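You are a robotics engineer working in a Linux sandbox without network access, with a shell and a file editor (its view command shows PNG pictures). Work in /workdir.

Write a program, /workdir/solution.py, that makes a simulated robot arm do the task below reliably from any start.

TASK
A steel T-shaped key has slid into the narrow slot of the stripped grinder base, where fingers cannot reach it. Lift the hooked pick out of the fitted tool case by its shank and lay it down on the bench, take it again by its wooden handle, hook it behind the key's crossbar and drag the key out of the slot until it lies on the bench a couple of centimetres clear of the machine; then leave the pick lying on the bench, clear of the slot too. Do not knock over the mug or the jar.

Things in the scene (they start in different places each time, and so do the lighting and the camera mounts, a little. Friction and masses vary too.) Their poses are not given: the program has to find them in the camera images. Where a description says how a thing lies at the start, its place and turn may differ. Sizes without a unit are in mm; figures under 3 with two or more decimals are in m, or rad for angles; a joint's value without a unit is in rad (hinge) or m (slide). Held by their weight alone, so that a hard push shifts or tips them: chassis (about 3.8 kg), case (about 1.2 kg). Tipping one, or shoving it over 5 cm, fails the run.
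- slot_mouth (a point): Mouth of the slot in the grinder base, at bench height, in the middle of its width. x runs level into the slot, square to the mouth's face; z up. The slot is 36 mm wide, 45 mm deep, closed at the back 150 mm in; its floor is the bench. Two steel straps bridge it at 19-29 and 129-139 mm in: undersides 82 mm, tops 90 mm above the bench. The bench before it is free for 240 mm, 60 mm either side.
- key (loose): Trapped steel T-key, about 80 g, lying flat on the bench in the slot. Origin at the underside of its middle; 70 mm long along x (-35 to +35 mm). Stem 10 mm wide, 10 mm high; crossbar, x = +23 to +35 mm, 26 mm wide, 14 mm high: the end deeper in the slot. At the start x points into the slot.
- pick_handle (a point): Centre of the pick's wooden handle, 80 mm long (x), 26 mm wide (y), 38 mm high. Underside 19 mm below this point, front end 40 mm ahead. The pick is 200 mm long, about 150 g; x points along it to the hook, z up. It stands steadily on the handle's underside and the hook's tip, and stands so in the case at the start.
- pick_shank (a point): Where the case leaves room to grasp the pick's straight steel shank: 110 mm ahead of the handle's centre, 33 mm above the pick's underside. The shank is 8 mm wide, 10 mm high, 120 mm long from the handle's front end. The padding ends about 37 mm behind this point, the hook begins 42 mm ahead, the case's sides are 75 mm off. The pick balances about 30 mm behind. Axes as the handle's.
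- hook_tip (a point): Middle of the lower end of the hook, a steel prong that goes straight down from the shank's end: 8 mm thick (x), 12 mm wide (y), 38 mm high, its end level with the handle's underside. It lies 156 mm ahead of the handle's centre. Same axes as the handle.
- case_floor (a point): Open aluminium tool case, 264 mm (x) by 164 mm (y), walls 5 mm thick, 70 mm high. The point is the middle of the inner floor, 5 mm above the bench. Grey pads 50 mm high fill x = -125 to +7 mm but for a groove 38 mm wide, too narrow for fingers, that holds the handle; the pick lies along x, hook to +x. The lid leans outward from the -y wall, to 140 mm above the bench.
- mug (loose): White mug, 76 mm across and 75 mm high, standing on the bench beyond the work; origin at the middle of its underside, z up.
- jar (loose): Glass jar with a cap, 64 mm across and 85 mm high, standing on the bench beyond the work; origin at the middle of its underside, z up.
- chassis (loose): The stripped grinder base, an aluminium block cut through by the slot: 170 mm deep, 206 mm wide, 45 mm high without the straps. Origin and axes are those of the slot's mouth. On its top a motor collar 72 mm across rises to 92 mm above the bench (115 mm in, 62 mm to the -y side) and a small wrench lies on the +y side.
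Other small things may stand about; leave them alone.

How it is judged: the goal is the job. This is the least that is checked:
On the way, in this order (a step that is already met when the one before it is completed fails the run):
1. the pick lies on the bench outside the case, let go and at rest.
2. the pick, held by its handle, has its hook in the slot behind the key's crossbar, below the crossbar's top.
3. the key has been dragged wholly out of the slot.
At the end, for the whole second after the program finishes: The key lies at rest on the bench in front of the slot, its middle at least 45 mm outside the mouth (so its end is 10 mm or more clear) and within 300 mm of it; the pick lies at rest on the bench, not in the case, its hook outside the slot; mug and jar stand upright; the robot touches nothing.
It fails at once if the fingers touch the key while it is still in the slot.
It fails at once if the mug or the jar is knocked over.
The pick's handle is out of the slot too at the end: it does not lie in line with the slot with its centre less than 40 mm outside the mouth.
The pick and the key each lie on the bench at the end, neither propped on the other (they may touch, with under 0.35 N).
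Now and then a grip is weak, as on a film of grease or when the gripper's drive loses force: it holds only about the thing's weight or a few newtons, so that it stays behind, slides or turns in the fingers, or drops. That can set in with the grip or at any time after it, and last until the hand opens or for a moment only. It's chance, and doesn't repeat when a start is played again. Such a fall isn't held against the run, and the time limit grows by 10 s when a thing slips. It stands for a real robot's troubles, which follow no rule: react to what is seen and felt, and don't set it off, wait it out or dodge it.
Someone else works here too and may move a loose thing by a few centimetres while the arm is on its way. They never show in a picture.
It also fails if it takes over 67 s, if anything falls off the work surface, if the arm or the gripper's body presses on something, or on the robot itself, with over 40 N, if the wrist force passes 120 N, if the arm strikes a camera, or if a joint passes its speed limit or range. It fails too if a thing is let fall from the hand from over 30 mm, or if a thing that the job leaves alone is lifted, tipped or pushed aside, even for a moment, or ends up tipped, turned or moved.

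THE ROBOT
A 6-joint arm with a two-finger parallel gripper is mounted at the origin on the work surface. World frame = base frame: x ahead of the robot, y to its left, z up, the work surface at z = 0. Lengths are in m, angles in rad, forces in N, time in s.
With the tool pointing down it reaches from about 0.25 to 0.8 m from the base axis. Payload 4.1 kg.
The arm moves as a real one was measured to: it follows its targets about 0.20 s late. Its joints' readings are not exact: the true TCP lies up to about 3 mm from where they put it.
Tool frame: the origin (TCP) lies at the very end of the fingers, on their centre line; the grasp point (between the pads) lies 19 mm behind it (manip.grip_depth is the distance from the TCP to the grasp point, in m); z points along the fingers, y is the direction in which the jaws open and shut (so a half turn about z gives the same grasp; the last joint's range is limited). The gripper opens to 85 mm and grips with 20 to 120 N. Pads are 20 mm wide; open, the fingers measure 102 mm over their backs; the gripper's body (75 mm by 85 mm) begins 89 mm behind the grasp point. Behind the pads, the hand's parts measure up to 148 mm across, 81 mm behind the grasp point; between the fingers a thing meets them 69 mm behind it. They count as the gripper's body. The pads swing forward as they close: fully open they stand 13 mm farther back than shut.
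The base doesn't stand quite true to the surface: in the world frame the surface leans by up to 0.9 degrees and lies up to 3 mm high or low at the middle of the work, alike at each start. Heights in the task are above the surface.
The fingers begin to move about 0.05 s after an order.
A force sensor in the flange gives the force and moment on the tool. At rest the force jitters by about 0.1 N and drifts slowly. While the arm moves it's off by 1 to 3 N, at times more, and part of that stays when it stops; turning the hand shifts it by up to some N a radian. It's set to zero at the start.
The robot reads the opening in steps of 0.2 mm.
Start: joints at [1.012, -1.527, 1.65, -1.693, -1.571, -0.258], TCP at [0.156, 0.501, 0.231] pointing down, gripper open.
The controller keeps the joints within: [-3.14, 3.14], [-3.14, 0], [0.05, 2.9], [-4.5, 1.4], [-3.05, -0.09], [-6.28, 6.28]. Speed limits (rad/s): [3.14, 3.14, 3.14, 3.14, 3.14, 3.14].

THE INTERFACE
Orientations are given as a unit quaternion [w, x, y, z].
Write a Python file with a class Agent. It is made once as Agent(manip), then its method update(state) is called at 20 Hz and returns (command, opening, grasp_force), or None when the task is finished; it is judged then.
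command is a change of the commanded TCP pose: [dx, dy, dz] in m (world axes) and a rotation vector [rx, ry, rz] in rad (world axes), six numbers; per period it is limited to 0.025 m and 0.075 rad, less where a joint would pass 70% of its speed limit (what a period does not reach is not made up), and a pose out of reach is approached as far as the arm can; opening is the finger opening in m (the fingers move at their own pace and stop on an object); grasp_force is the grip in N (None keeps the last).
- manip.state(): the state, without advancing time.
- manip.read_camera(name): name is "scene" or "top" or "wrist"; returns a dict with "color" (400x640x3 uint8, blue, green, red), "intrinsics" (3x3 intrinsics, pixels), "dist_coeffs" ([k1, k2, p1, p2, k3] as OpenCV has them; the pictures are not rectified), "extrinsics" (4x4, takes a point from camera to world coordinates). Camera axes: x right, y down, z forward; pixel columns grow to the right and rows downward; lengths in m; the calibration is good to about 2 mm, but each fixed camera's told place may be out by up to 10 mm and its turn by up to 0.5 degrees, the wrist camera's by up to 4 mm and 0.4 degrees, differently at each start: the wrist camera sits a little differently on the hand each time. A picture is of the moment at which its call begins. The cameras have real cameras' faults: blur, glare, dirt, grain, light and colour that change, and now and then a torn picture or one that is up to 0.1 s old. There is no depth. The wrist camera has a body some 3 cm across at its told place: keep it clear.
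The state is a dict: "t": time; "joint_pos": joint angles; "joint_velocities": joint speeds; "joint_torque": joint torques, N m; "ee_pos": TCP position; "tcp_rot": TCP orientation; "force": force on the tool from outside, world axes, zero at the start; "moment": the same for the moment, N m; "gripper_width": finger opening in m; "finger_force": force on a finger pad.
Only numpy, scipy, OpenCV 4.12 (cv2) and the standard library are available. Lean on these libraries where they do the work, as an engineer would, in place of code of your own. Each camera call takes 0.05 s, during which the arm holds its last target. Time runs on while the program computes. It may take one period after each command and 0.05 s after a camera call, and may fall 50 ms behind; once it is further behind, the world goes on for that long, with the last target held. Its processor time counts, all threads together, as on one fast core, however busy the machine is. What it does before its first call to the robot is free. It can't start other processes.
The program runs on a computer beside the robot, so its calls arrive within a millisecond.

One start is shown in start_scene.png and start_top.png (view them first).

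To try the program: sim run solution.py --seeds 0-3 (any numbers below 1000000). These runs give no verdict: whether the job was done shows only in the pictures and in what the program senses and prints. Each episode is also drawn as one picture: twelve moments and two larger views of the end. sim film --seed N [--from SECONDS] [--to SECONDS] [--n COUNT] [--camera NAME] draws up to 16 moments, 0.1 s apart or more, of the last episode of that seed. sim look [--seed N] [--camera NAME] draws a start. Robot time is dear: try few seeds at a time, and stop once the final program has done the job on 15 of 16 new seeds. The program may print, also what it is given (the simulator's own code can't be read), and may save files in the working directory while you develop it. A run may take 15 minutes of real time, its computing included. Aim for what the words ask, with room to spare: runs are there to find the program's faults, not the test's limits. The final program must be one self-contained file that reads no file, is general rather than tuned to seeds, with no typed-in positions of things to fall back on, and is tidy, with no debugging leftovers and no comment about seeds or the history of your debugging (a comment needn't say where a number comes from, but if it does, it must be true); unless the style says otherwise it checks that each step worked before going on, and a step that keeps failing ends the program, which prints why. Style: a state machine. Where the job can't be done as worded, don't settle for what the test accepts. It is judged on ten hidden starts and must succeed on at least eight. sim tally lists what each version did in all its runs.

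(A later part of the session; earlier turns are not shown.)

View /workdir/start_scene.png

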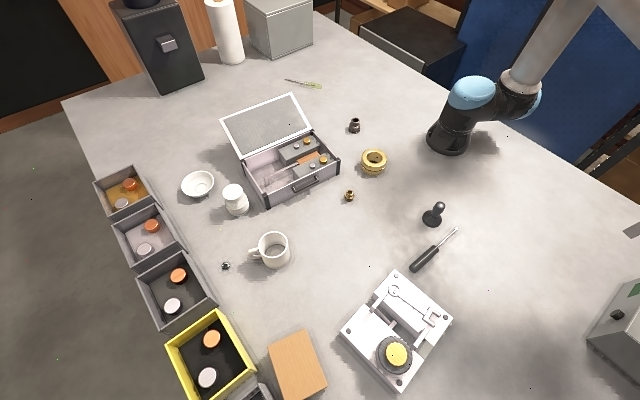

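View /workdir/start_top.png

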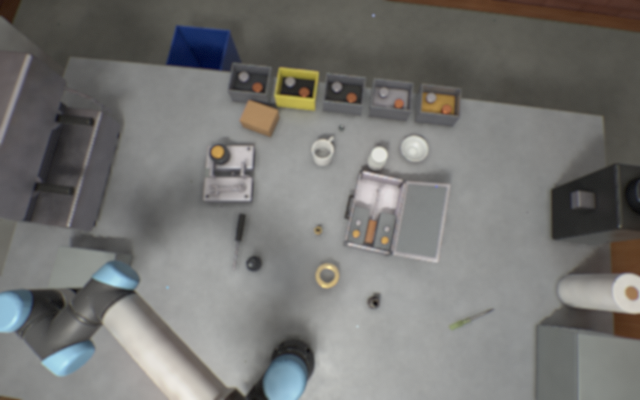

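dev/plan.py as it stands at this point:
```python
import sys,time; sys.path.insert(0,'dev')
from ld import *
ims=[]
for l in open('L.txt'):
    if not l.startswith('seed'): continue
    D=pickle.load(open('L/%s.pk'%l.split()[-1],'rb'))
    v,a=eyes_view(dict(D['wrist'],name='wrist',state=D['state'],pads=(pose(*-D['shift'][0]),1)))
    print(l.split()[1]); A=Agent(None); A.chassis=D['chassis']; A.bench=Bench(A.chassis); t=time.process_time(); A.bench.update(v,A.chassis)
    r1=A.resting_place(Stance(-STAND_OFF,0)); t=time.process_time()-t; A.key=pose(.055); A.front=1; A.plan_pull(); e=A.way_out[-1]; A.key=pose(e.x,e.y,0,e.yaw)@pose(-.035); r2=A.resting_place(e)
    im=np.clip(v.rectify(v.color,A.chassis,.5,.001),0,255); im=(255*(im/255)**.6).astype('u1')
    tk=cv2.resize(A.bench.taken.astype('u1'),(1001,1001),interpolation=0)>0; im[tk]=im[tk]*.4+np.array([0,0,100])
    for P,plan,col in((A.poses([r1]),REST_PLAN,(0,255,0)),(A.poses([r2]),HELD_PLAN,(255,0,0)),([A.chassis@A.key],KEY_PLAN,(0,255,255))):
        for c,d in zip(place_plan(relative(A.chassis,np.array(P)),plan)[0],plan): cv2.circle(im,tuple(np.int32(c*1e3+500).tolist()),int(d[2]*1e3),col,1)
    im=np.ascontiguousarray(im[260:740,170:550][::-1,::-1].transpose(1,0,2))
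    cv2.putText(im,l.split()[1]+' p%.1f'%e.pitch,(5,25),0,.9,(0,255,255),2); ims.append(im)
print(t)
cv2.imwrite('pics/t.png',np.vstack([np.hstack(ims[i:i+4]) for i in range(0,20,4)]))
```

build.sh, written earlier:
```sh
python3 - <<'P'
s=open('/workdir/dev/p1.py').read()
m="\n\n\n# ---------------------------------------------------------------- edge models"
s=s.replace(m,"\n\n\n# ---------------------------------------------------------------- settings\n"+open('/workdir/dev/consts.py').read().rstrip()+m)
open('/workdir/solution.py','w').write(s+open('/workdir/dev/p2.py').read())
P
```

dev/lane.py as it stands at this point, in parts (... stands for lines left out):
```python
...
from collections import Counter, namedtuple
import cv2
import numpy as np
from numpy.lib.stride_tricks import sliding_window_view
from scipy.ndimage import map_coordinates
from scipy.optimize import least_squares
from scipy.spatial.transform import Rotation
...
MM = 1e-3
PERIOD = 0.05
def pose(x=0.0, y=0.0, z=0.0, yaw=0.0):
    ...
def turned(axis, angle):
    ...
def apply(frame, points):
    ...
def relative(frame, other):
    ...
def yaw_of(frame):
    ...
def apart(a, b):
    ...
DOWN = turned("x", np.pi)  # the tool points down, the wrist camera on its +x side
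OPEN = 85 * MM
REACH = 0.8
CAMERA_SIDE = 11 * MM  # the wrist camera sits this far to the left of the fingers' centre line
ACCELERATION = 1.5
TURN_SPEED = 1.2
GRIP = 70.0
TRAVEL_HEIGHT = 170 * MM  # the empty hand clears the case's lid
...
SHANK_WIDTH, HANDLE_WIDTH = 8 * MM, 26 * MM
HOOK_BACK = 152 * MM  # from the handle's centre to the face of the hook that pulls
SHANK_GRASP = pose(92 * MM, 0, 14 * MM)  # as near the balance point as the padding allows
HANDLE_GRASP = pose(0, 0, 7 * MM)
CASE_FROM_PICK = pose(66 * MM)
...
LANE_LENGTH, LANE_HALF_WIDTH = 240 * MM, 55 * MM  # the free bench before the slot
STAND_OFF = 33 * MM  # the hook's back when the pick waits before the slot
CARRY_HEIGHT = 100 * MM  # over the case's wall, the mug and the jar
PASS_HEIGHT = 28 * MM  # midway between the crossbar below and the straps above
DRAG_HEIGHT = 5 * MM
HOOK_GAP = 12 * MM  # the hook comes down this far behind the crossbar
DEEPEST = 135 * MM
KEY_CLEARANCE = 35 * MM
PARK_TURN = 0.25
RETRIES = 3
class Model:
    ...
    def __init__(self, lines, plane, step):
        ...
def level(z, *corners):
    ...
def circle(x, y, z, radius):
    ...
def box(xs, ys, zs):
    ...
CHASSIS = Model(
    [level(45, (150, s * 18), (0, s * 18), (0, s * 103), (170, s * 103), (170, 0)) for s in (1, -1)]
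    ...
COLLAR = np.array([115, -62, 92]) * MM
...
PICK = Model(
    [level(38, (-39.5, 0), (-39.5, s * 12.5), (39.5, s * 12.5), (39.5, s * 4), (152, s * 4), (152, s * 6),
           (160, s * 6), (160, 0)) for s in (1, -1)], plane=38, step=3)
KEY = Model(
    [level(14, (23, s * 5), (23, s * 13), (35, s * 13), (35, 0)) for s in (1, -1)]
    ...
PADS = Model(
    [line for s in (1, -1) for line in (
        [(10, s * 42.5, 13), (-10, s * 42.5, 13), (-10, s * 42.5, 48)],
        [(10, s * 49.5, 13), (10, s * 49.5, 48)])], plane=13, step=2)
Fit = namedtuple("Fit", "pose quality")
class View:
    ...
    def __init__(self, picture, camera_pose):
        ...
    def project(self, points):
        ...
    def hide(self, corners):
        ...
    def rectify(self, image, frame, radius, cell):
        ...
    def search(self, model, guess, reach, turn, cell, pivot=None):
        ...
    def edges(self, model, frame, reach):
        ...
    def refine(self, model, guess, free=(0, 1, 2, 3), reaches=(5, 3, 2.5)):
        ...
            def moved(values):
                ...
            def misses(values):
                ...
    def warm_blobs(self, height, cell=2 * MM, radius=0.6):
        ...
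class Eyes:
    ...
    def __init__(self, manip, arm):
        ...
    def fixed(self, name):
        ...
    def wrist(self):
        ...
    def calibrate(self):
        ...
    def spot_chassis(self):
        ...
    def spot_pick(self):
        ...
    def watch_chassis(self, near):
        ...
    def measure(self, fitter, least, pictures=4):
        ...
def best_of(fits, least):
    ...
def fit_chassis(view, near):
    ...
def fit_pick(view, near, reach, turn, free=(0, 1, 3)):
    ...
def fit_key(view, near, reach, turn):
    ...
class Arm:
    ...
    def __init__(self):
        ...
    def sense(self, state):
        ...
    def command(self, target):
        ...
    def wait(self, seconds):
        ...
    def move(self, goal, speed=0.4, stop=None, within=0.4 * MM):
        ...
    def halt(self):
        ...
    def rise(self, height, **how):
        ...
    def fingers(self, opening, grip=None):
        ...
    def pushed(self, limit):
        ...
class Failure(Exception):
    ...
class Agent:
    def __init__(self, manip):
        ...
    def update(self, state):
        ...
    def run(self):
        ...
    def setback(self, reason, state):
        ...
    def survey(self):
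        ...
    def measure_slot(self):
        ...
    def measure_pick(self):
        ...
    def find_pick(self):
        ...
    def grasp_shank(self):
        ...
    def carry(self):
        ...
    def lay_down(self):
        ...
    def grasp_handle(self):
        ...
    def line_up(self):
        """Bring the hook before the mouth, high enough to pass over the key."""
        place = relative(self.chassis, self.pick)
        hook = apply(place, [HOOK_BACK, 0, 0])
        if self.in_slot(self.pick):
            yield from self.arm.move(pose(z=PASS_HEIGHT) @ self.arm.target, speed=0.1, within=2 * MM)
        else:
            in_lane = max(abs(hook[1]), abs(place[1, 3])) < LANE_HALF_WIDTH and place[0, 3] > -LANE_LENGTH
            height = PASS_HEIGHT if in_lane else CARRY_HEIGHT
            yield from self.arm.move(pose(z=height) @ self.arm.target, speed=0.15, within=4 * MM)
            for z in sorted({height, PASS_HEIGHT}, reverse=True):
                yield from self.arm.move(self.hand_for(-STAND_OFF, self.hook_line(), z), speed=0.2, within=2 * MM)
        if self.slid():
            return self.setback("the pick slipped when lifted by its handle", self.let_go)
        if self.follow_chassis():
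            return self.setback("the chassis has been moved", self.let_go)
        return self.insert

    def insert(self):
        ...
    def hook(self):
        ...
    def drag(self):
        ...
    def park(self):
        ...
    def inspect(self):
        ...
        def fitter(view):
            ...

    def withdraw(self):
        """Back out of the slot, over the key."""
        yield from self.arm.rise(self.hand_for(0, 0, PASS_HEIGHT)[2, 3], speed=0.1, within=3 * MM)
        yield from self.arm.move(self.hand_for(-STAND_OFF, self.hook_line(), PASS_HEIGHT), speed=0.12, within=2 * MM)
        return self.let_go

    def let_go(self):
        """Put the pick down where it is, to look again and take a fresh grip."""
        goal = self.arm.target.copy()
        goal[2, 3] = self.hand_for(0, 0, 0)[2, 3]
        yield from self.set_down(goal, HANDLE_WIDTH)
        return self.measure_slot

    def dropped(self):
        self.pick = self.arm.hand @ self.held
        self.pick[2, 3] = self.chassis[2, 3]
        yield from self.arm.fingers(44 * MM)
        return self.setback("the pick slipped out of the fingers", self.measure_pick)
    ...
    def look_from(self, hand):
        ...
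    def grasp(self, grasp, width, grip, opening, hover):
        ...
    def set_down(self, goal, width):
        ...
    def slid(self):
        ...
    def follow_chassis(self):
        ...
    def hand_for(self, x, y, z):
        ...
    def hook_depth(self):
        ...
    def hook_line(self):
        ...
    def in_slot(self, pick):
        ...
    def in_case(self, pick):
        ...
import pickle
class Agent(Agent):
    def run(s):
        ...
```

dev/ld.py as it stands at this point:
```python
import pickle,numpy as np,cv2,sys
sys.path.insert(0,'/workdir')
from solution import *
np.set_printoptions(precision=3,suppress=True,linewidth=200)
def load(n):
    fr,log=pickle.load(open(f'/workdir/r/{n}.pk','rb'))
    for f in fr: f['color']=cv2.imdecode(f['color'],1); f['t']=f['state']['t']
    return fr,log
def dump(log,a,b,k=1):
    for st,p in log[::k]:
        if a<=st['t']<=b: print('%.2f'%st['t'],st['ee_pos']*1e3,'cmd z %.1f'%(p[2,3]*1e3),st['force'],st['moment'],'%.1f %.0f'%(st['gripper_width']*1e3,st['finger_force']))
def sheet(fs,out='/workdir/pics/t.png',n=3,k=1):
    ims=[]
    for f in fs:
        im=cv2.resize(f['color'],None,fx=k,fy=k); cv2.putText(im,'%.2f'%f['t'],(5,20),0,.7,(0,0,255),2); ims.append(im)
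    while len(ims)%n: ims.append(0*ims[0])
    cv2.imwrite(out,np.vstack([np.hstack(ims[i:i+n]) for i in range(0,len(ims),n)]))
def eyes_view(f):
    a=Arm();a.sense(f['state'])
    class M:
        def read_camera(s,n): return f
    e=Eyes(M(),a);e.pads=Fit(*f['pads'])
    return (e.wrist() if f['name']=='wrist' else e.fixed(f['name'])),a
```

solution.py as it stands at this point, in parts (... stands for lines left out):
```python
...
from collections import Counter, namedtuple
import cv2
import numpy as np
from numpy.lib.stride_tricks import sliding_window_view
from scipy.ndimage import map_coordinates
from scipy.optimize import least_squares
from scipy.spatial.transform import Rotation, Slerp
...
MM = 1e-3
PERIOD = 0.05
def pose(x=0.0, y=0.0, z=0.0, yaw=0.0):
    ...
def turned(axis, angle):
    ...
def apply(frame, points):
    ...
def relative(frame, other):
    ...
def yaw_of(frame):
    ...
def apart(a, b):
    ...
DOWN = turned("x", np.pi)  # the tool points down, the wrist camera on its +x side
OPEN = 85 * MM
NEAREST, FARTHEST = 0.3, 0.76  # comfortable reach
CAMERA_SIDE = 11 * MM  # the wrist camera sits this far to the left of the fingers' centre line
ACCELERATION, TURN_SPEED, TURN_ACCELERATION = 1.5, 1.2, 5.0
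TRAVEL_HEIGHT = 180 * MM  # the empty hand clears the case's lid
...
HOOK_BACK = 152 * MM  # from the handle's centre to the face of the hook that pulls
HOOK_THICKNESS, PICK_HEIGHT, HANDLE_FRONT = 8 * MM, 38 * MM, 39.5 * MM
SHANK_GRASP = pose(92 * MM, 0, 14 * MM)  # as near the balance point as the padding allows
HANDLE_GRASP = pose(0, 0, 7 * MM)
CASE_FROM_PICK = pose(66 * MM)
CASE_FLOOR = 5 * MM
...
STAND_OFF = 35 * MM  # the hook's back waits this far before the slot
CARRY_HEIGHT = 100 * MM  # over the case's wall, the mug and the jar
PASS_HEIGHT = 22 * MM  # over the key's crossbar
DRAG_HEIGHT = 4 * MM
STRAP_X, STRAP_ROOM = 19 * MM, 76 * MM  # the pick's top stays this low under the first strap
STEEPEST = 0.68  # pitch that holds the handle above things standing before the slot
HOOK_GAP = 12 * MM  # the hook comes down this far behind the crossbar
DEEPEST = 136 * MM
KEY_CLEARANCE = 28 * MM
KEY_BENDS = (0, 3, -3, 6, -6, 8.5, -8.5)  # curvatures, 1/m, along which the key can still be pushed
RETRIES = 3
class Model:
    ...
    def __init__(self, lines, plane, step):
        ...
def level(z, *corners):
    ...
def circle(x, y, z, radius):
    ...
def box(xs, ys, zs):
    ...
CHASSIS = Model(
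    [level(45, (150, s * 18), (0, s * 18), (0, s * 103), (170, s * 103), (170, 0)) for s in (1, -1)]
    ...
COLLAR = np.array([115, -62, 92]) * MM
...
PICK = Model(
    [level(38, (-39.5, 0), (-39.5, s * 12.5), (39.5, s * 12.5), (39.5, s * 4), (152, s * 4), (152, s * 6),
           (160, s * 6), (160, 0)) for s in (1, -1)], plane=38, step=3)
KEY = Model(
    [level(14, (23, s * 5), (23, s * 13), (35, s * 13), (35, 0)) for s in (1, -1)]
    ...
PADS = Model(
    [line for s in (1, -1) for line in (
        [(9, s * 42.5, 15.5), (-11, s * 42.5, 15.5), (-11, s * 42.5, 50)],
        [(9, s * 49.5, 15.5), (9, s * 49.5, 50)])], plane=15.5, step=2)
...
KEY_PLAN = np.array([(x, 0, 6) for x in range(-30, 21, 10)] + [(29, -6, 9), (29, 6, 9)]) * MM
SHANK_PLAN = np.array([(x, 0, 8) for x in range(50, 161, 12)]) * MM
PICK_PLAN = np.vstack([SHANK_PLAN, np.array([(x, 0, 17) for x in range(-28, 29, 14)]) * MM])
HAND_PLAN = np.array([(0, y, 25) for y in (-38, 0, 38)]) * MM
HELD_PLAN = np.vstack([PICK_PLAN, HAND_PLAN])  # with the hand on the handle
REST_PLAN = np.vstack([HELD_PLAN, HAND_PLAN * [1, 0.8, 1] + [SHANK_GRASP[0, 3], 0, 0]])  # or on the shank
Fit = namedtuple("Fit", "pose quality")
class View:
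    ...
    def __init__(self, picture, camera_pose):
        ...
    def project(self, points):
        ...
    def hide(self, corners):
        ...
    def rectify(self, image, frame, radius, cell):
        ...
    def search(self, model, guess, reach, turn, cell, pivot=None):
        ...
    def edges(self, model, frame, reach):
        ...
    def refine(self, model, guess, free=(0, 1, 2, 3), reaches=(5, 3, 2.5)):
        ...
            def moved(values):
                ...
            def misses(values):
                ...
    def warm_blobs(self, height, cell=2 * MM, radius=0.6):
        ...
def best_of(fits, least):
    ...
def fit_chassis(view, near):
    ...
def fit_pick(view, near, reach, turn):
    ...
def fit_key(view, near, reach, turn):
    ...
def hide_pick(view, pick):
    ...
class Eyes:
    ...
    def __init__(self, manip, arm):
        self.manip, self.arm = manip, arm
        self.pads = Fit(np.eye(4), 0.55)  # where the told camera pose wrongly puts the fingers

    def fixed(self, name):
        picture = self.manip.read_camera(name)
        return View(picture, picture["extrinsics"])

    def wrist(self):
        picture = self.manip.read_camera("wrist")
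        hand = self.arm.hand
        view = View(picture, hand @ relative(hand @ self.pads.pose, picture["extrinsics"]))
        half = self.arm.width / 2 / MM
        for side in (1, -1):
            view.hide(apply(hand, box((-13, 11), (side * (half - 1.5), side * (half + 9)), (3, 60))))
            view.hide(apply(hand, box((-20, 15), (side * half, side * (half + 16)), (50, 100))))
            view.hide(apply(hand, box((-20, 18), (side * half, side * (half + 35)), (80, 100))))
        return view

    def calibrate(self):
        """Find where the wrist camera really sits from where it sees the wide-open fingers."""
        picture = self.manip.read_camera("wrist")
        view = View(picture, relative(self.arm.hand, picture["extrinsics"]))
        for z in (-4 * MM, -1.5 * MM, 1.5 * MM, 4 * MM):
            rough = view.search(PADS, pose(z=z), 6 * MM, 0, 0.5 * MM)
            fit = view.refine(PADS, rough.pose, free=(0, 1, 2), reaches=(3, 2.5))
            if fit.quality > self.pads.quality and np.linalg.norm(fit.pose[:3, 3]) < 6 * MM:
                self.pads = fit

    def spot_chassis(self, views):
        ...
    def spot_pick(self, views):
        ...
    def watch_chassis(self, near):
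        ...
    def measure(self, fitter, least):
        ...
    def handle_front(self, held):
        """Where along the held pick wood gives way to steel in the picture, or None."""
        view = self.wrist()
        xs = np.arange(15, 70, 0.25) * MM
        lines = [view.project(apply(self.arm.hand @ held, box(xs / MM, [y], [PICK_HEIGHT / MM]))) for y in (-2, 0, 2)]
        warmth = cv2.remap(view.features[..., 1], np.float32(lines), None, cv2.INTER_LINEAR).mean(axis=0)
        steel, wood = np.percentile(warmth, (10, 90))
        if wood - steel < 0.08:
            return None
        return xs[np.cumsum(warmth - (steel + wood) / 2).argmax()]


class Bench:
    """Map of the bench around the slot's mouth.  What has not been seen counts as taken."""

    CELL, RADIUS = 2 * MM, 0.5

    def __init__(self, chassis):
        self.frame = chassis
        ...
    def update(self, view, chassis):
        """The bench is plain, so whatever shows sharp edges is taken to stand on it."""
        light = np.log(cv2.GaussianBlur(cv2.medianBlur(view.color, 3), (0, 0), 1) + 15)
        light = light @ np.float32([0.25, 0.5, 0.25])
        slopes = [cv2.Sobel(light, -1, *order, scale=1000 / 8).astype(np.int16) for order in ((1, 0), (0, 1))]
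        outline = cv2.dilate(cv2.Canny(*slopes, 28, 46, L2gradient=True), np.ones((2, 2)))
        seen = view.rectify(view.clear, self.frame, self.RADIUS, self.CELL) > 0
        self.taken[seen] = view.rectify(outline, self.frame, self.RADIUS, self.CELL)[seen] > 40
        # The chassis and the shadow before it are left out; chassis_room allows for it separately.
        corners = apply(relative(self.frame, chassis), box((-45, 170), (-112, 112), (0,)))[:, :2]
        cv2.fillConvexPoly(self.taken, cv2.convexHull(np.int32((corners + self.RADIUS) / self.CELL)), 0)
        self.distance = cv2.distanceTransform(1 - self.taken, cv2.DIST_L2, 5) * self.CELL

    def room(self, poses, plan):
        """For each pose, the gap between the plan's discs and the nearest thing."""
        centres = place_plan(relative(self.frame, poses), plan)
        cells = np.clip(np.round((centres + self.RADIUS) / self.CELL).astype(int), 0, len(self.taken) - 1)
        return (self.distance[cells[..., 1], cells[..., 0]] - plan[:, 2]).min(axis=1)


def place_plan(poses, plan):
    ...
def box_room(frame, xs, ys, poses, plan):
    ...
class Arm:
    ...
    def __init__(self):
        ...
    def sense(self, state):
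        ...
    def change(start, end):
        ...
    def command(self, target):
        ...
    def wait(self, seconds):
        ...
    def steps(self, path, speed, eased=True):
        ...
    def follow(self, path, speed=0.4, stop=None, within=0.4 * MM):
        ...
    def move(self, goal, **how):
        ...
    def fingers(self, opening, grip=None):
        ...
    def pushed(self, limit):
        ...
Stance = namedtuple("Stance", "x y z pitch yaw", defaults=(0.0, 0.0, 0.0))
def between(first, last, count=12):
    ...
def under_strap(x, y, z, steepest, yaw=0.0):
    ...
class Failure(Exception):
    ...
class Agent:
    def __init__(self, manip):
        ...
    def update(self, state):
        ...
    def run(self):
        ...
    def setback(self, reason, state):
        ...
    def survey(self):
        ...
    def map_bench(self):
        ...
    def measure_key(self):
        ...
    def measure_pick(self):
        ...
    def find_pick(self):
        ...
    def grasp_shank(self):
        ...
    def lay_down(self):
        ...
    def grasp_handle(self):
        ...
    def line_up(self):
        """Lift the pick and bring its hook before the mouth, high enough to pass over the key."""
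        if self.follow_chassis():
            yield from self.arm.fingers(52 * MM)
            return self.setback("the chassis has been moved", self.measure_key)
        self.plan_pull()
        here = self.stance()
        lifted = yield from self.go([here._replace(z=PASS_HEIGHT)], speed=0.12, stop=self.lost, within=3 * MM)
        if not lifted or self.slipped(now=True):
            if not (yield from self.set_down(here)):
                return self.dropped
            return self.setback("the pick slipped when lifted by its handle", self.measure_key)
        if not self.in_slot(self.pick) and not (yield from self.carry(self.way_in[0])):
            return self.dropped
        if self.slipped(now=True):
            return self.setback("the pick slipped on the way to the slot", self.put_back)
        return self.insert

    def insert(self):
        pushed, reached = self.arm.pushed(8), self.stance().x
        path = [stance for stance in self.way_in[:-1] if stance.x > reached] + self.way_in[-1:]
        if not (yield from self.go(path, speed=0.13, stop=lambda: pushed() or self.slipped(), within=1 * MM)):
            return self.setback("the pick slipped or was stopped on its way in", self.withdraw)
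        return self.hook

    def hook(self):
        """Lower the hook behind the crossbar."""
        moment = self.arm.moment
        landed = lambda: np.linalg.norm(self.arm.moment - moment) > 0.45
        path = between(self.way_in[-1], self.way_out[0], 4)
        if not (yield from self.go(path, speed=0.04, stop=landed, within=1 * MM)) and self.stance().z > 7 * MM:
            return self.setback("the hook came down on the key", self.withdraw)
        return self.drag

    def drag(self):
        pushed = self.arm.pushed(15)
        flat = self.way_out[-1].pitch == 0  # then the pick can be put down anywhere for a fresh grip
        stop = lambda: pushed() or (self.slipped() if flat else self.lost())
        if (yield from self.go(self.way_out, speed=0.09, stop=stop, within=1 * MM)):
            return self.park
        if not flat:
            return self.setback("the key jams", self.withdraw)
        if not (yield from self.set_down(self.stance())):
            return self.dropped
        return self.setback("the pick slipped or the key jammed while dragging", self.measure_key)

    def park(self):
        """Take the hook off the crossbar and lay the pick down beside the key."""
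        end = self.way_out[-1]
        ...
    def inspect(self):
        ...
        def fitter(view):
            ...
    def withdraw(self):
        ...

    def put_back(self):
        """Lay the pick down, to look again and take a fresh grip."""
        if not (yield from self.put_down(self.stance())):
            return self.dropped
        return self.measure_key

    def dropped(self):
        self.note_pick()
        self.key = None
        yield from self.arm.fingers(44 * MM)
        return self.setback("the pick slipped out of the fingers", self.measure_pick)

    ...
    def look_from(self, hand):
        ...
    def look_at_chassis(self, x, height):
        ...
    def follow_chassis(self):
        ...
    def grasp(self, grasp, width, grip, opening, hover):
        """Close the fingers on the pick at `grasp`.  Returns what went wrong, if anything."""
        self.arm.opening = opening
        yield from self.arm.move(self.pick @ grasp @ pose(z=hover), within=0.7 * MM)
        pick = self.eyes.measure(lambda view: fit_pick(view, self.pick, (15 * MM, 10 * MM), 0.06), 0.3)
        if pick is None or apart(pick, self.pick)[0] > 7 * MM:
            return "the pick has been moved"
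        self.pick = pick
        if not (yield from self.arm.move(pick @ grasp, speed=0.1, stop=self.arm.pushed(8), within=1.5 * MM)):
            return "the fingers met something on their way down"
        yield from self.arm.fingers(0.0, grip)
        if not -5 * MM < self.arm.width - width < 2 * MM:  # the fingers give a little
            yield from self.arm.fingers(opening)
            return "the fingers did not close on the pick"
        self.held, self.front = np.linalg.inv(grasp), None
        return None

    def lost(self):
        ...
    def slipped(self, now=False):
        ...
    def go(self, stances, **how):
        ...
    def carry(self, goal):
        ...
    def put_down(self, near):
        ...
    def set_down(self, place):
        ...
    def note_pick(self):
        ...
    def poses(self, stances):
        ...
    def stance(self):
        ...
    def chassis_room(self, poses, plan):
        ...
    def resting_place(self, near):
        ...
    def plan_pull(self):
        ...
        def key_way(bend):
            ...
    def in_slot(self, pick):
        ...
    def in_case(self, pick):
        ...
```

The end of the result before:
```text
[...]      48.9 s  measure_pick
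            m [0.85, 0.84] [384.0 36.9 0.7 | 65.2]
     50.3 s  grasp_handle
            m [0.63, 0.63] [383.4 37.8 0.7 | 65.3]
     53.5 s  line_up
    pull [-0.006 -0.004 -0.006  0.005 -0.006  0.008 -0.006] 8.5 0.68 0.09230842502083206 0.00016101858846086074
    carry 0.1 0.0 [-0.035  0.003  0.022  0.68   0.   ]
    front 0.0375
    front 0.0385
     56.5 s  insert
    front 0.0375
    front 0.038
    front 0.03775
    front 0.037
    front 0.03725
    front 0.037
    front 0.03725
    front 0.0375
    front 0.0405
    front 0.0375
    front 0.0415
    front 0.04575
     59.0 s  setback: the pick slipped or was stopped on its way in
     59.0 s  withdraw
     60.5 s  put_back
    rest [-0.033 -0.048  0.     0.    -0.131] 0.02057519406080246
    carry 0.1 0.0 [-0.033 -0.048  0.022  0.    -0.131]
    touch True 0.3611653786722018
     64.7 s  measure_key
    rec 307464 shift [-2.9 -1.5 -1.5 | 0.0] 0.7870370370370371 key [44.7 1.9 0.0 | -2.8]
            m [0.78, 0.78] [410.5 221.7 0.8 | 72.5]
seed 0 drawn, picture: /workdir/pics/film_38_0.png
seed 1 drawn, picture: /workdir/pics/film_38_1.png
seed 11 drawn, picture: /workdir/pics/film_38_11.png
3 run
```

```bash
cd /workdir; python3 - <<'E'
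import sys; sys.path.insert(0,'dev')
from ld import *
rows=[]
for n,a,b in(('307464',19.5,26.2),('301742',20.5,29),('296065',19.8,28)):
    fr,log=load(n); w=[f for f in fr if f['name']=='wrist' and a<f['t']<b and f['state']['gripper_width']<.03]
    w=[w[int(i)] for i in np.linspace(0,len(w)-1,8)]
    r=[];r2=[]
    for f in w:
        v,arm=eyes_view(f)
        r.append(cv2.resize(f['color'][140:260,310:400],None,fx=2.5,fy=2.5)); r2.append(cv2.resize(cv2.cvtColor(np.clip(v.features[140:260,310:400,1]*400+60,0,255).astype('u1'),8),None,fx=2.5,fy=2.5))
    rows+=[np.hstack(r),np.hstack(r2)]
cv2.imwrite('pics/t.png',np.vstack(rows))
E
```

View /workdir/pics/t.png

View /workdir/pics/film_38_0.png

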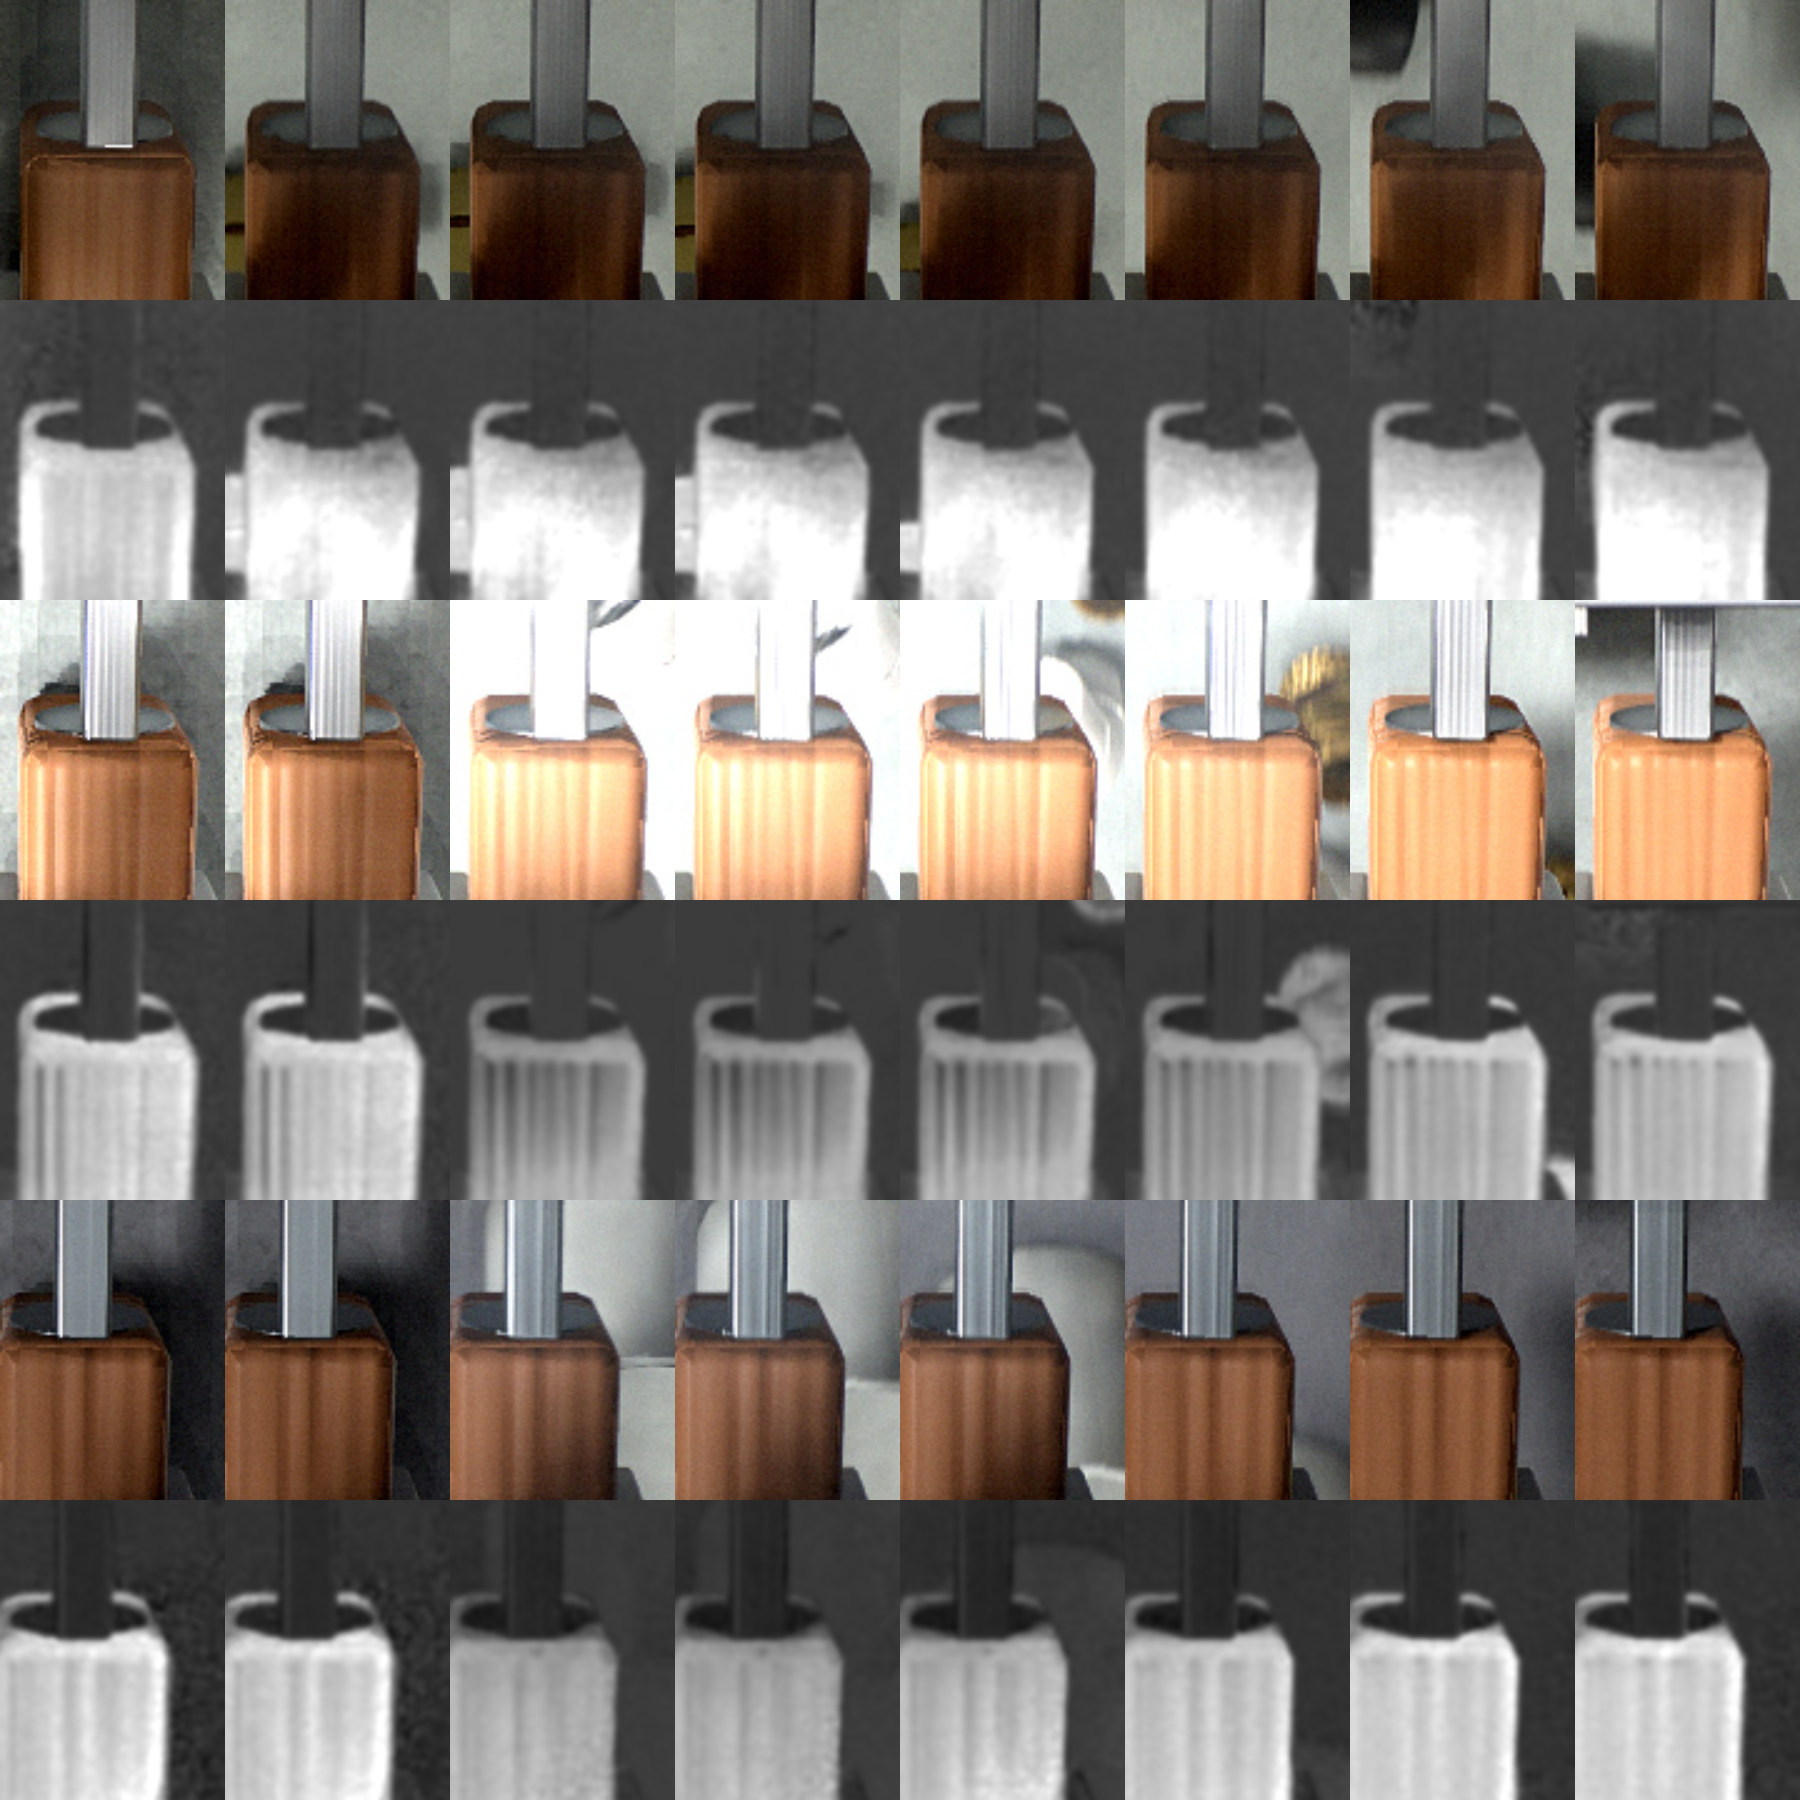

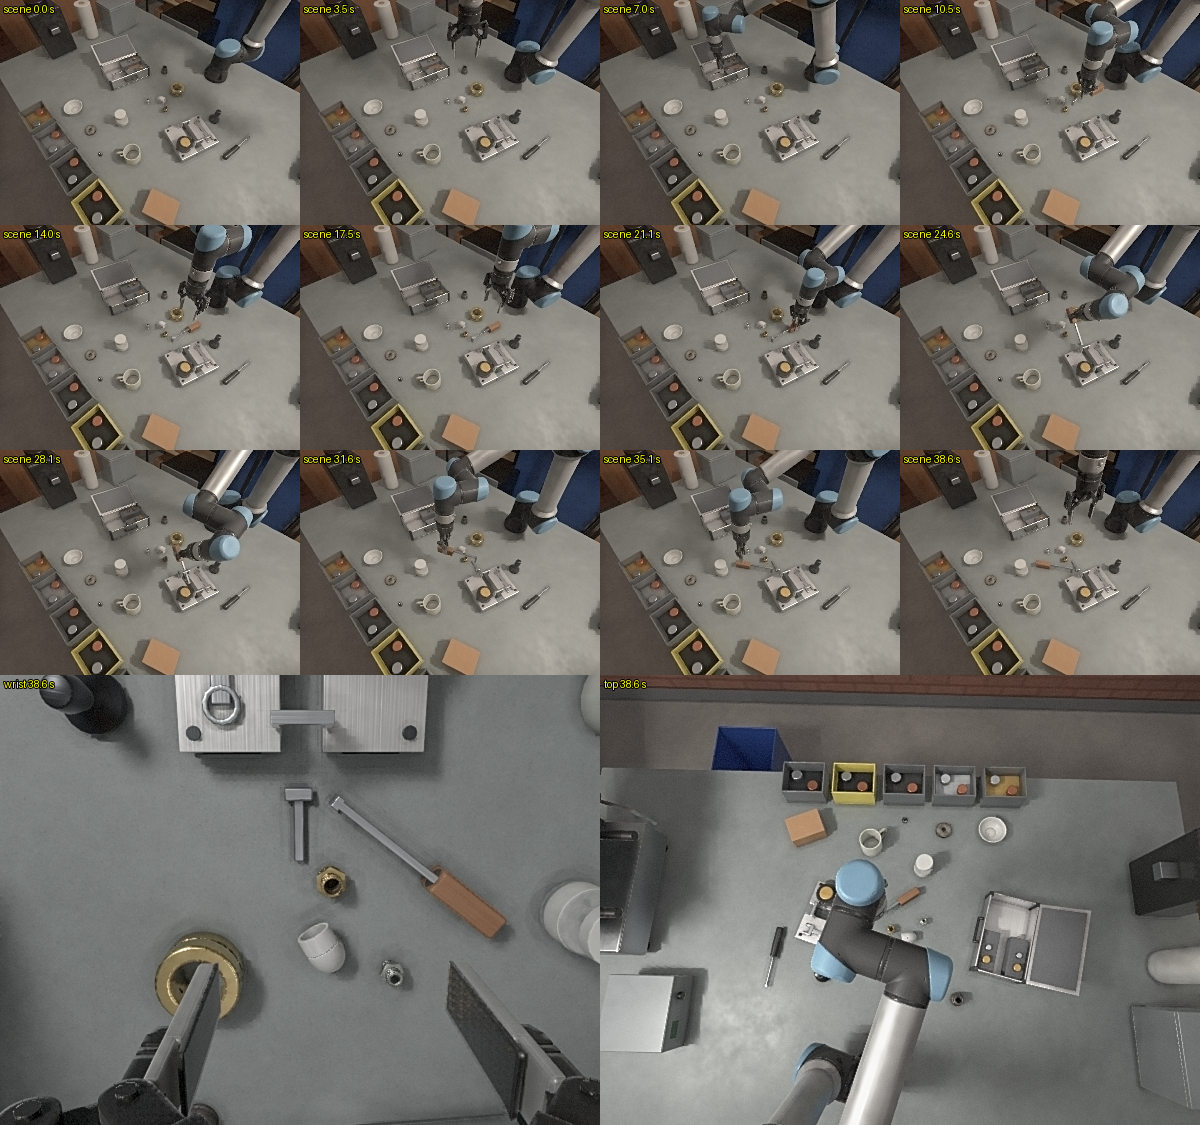

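```bash
cd /workdir; python3 - <<'E'
s=open('dev/p2.py').read()
def rep(a,b):
    global s
    assert a in s, a
    s=s.replace(a,b)
rep("""        self.pads = Fit(np.eye(4), 0.55)  # where""","""        self.mount = None  # the wrist camera's told pose on the hand
        self.pads = Fit(np.eye(4), 0.55)  # where""")
rep("""    def wrist(self):
        picture = self.manip.read_camera("wrist")
        hand = self.arm.hand
        view = View(picture, hand @ relative(hand @ self.pads.pose, picture["extrinsics"]))
""","""    def wrist(self, hand=None):
        \"\"\"A wrist picture, placed in the world unless another pose is given for the hand.\"\"\"
        picture = self.manip.read_camera("wrist")
        if hand is None:
            hand = picture["extrinsics"] @ np.linalg.inv(self.mount)
        view = View(picture, hand @ relative(self.pads.pose, self.mount))
""")
rep("""        view = View(picture, relative(self.arm.hand, picture["extrinsics"]))
""","""        if self.mount is None:
            self.mount = relative(self.arm.hand, picture["extrinsics"])
        view = View(picture, self.mount)
""")
a=s.index("        view = self.wrist()\n        xs"); b=s.index("class Bench")
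s=s[:a]+'''        view = self.wrist(np.linalg.inv(held))
        xs = np.arange(20, 65, 0.2)
        lines = [view.project(box(xs, [y], [PICK_HEIGHT / MM])) for y in np.linspace(-2.5, 2.5, 8)]
        warmth = cv2.remap(view.features[..., 1], np.float32(lines), None, cv2.INTER_LINEAR).mean(axis=0)
        fall = np.convolve(warmth, np.r_[-np.ones(6), 0, np.ones(6)] / 6, "valid")
        return xs[fall.argmax() + 6] * MM if fall.max() > 0.04 else None


'''+s[b:]
a=s.index("        outline = cv2.dilate"); b=s.index("        self.distance = cv2.dist")
s=s[:a]+'''        seen = view.rectify(view.clear, self.frame, self.RADIUS, self.CELL) > 0
        self.taken[seen] = 0
        # The chassis is left out (chassis_room allows for it), and so are the softer edges of its shadow.
        for faint, sharp, shadow in ((28, 46, 80), (65, 90, 45)):
            outline = cv2.dilate(cv2.Canny(*slopes, faint, sharp, L2gradient=True), np.ones((2, 2)))
            self.taken[seen] |= view.rectify(outline, self.frame, self.RADIUS, self.CELL)[seen] > 40
            self.clear(chassis, (-shadow, 170), (-112, 112) if shadow < 50 else (-45, 45))
'''+s[b:]
rep('''    def room(self, poses, plan):''','''    def clear(self, frame, xs, ys):
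        corners = apply(relative(self.frame, frame), box(xs, ys, [0]))[:, :2]
        cv2.fillConvexPoly(self.taken, cv2.convexHull(np.int32((corners + self.RADIUS) / self.CELL)), 0)

    def room(self, poses, plan):''')
rep("for faint, sharp, shadow in ((28, 46, 80), (65, 90, 45)):","for faint, sharp, depth, width in ((28, 46, 80, 45), (65, 90, 45, 112)):")
rep("(-shadow, 170), (-112, 112) if shadow < 50 else (-45, 45))","(-depth, 170), (-width, width))")
rep("""(15 * MM, 10 * MM), 0.06), 0.3)
        if pick is None or apart(pick, self.pick)[0] > 7 * MM:""","""(22 * MM, 16 * MM), 0.08), 0.3)
        if pick is None or apart(pick, self.pick)[0] > 11 * MM:""")
rep("""        if not (yield from self.arm.move(pick @ grasp, speed=0.1, stop=self.arm.pushed(8), within=1.5 * MM)):""",
"""        path = [pick @ grasp @ pose(z=hover - 8 * MM), pick @ grasp]
        if not (yield from self.arm.follow(path, speed=0.1, stop=self.arm.pushed(8), within=1.5 * MM)):""")
a=s.index("    def hook(self):"); b=s.index("    def drag(self):")
s=s[:a]+'''    def hook(self):
        """Lower the hook behind the crossbar until it feels the bench, and lift it just clear again."""
        moment, start = self.arm.moment, self.way_out[0]
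        landed = lambda: np.linalg.norm(self.arm.moment - moment) > 0.3
        if (yield from self.go(between(self.way_in[-1], start, 4), speed=0.04, stop=landed, within=1.5 * MM)):
            moment = self.arm.moment
            if (yield from self.go([start._replace(z=-7 * MM)], speed=0.009, stop=landed)):
                return self.setback("the hook does not reach the bench", self.withdraw)
        floor = self.stance().z
        print("floor", floor / MM)
        if floor > 7 * MM:
            return self.setback("the hook came down on the key", self.withdraw)
        self.held = pose(z=-floor) @ self.held
        yield from self.go([start], speed=0.03, within=1.5 * MM)
        if self.slipped(now=True) and self.way_out[-1].pitch == 0:
            return self.setback("the pick slipped behind the key", self.let_go)
        return self.drag

'''+s[b:]
rep("""        if not (yield from self.set_down(self.stance())):
            return self.dropped
        return self.setback("the pick slipped or the key jammed while dragging", self.measure_key)
""","""        return self.setback("the pick slipped or the key jammed while dragging", self.let_go)
""")
rep("""            if not (yield from self.set_down(here)):
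                return self.dropped
            return self.setback("the pick slipped when lifted by its handle", self.measure_key)
""","""            return self.setback("the pick slipped when lifted by its handle", self.let_go)
""")
rep("""    def dropped(self):""","""    def let_go(self):
        \"\"\"Set the pick down right where it is, to look again and take a fresh grip.\"\"\"
        if not (yield from self.set_down(self.stance())):
            return self.dropped
        return self.measure_key

    def dropped(self):""")
rep("""        here = self.stance()
        lifted = yield from self.go([here._replace(z=PASS_HEIGHT)], speed=0.12, stop=self.lost, within=3 * MM)
        if not lifted or self.slipped(now=True):""","""        yield from self.go([self.stance()._replace(z=PASS_HEIGHT)], speed=0.12, stop=self.lost, within=3 * MM)
        if self.slipped(now=True):""")
rep("""        self.held = pose(z=-floor) @ self.held
        yield from self.go([start], speed=0.03, within=1.5 * MM)
""","""        self.way_out = [stance._replace(z=stance.z + floor) for stance in self.way_out]
        yield from self.go(self.way_out[:1], speed=0.03, within=1.5 * MM)
""")
open('dev/p2.py','w').write(s)
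E
sed -i 's/39.5 \* MM/40 * MM/' dev/consts.py
sed -i "s/e.pads=Fit(\*f\['pads'\])/e.pads=Fit(*f['pads']); e.mount=relative(a.hand,f['extrinsics']) if mount is None else mount; a.eyes=e/; s/def eyes_view(f)/def eyes_view(f,mount=None)/" dev/ld.py
sh dev/build.sh;  python3 dev/plan.py | paste - - - - | cut -f1,3
python3 - <<'E'
import sys; sys.path.insert(0,'dev')
from ld import *
for n in('307464','301742','296065'):
    fr,log=load(n); w=[f for f in fr if f['name']=='wrist']; mount=eyes_view(w[0])[1].eyes.mount
    o=[]
    for f in w:
        if .02<f['state']['gripper_width']<.03 and f['t']<30:
            v,a=eyes_view(f,mount); r=a.eyes.handle_front(np.linalg.inv(HANDLE_GRASP)); o.append(r and round(r*1e3,1))
    print(np.array(o))
    for f in w:
        if 4<f['t']<7:
            v,a=eyes_view(f,mount); p=f['pick']; out=[]
            for dz in(-5,-2.5,0,2.5):
                g=fit_pick(v,pose(z=dz*MM)@p,25*MM,.1); h=v.refine(PICK,g.pose,reaches=(3,2.5)); out.append('%s %s %.2f'%(g.pose[[0,2],3].round(4)*1e3,h.pose[[0,2],3].round(4)*1e3,h.quality))
            print(f['t'],*out,sep=' | ')
E
```

```text
0:	pull [0.015 0.004 0.03  0.007 0.047 0.022 0.057] 0 0.68 0.102 0.0
1:	pull [0.075 0.07  0.077 0.074 0.09  0.078 0.091] 0 0.68 0.102 0.0
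2:	pull [0.047 0.057 0.041 0.075 0.046 0.086 0.058] 0 0.68 0.102 0.0
3:	pull [0.034 0.038 0.027 0.041 0.018 0.044 0.007] 0 0.68 0.102 0.0
4:	pull [0.099 0.082 0.099 0.062 0.096 0.046 0.09 ] 0 0.0 0.102 0.0
5:	pull [0.065 0.045 0.073 0.026 0.077 0.009 0.081] 0 0.0 0.102 0.0
6:	pull [0.096 0.075 0.099 0.057 0.088 0.038 0.067] 0 0.0 0.102 0.0
7:	pull [0.099 0.099 0.086 0.096 0.076 0.09  0.074] 0 0.0 0.102 0.0
8:	pull [ 0.058  0.066  0.04   0.056  0.019  0.044 -0.002] 0 0.68 0.102 0.0
9:	pull [ 0.044  0.034  0.048  0.018  0.052 -0.003  0.055] 0 0.68 0.102 0.0
10:	pull [ 0.019  0.009  0.022 -0.004  0.026 -0.006  0.03 ] 0 0.68 0.102 0.0
11:	pull [-0.006 -0.003 -0.006  0.006 -0.006  0.008 -0.006] 8.5 0.68 0.102 0.0
12:	pull [0.088 0.074 0.092 0.054 0.095 0.032 0.093] 0 0.0 0.102 0.0
13:	pull [0.086 0.088 0.082 0.096 0.089 0.091 0.096] 0 0.68 0.102 0.0
14:	pull [0.099 0.099 0.099 0.09  0.085 0.068 0.064] 0 0.0 0.102 0.0
15:	pull [0.099 0.093 0.099 0.072 0.097 0.052 0.093] 0 0.68 0.102 0.0
16:	pull [0.099 0.099 0.099 0.096 0.097 0.09  0.092] 0 0.0 0.102 0.0
17:	pull [0.05  0.067 0.032 0.062 0.018 0.044 0.011] 0 0.68 0.102 0.0
18:	pull [0.099 0.099 0.099 0.096 0.08  0.088 0.065] 0 0.0 0.102 0.0
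19:	pull [0.057 0.043 0.06  0.022 0.046 0.001 0.033] 0 0.0 0.102 0.0
0.32899290599999986	
[39.2 39.2 39.2 39.2 39.2 39.  39.2 39.2 39.2 39.2 39.2 39.2 39.2 39.2 39.  39.  39.2 39.2 39.  39.2 39.2 39.2 39.  39.2 39.2 39.2 39.2 39.2 39.2 39.2 39.2 39.2 39.2]
4.9667 | [412.9   0.8] [412.3  -0.9] 0.86 | [415.5   3.3] [415.7   5.3] 0.84 | [415.7   5.8] [415.6   5.6] 0.78 | [412.4   8.3] [411.7   6. ] 0.91
4.9667 | [412.8   0.8] [412.3  -0.8] 0.86 | [410.8   3.3] [411.8   6.1] 0.93 | [411.7   5.8] [411.8   6.1] 0.93 | [412.4   8.3] [411.8   6.1] 0.94
4.9667 | [412.9   0.8] [412.3  -0.8] 0.88 | [415.6   3.3] [415.6   5.9] 0.88 | [411.7   5.8] [411.7   6.1] 0.90 | [412.4   8.3] [411.7   6.1] 0.90
6.225 | [412.4   0.8] [411.8  -1. ] 0.95 | [411.9   3.3] [412.    3.6] 0.93 | [413.1   5.8] [412.    3.6] 0.91 | [414.6   8.3] [414.5   8.1] 0.91
6.225 | [411.6   0.8] [411.8   0.2] 0.93 | [412.    3.3] [411.9   3.1] 0.92 | [413.4   5.8] [411.9   3.1] 0.90 | [414.6   8.3] [414.5   7.3] 0.89
[39.4 39.4 39.4 39.4 39.4 39.4 39.4 39.4 39.4 39.4 39.4 39.4 39.4 39.4 39.4]
4.975 | [369.2   1.2] [369.3   1.5] 0.88 | [370.1   3.7] [369.4   1.8] 0.90 | [367.9   6.2] [367.8   6.2] 0.89 | [368.9   8.7] [368.7   8.2] 0.90
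4.975 | [369.2   1.2] [369.3   1.6] 0.96 | [370.    3.7] [369.4   2. ] 0.95 | [367.9   6.2] [367.9   6.5] 0.92 | [368.9   8.7] [368.7   8.3] 0.91
6.175 | [369.    1.2] [368.1  -1.9] 0.94 | [370.3   3.7] [369.9   0.9] 0.98 | [375.    6.2] [373.1   2.7] 0.91 | [373.7   8.7] [372.8   6.2] 0.85
6.175 | [369.1   1.2] [369.   -0.8] 0.95 | [370.2   3.7] [370.    0.7] 0.95 | [373.3   6.2] [373.3   4.3] 0.90 | [373.9   8.7] [373.4   7. ] 0.90
[39. 39. 39. 39. 39. 39. 39. 39. 39. 39. 39. 39. 39. 39. 39.]
5.3083 | [454.7   0.5] [454.9   1. ] 0.89 | [456.1   3. ] [456.2   3.3] 0.94 | [457.7   5.5] [456.2   3.5] 0.92 | [459.   8.] [459.4   9.3] 0.88
5.3083 | [454.7   0.5] [454.8   0.9] 0.91 | [456.   3.] [456.2   3.3] 0.94 | [458.9   5.5] [459.4   9.4] 0.89 | [459.1   8. ] [459.4   9.3] 0.90
6.4083 | [468.7   0.5] [468.8   0.8] 0.79 | [469.7   3. ] [468.8   0.9] 0.86 | [457.    5.5] [457.2   6.6] 0.79 | [460.4   8. ] [460.8   9.2] 0.73
6.4083 | [468.6   0.5] [468.7   0.9] 0.88 | [468.9   3. ] [468.7   1.3] 0.85 | [458.1   5.5] [457.3   3.6] 0.82 | [460.6   8. ] [460.9   9.8] 0.75
6.4083 | [468.6   0.5] [468.8   1.2] 0.78 | [469.5   3. ] [468.8   1. ] 0.84 | [458.2   5.5] [457.6   3.9] 0.84 | [460.   8.] [460.9   9.6] 0.85
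```

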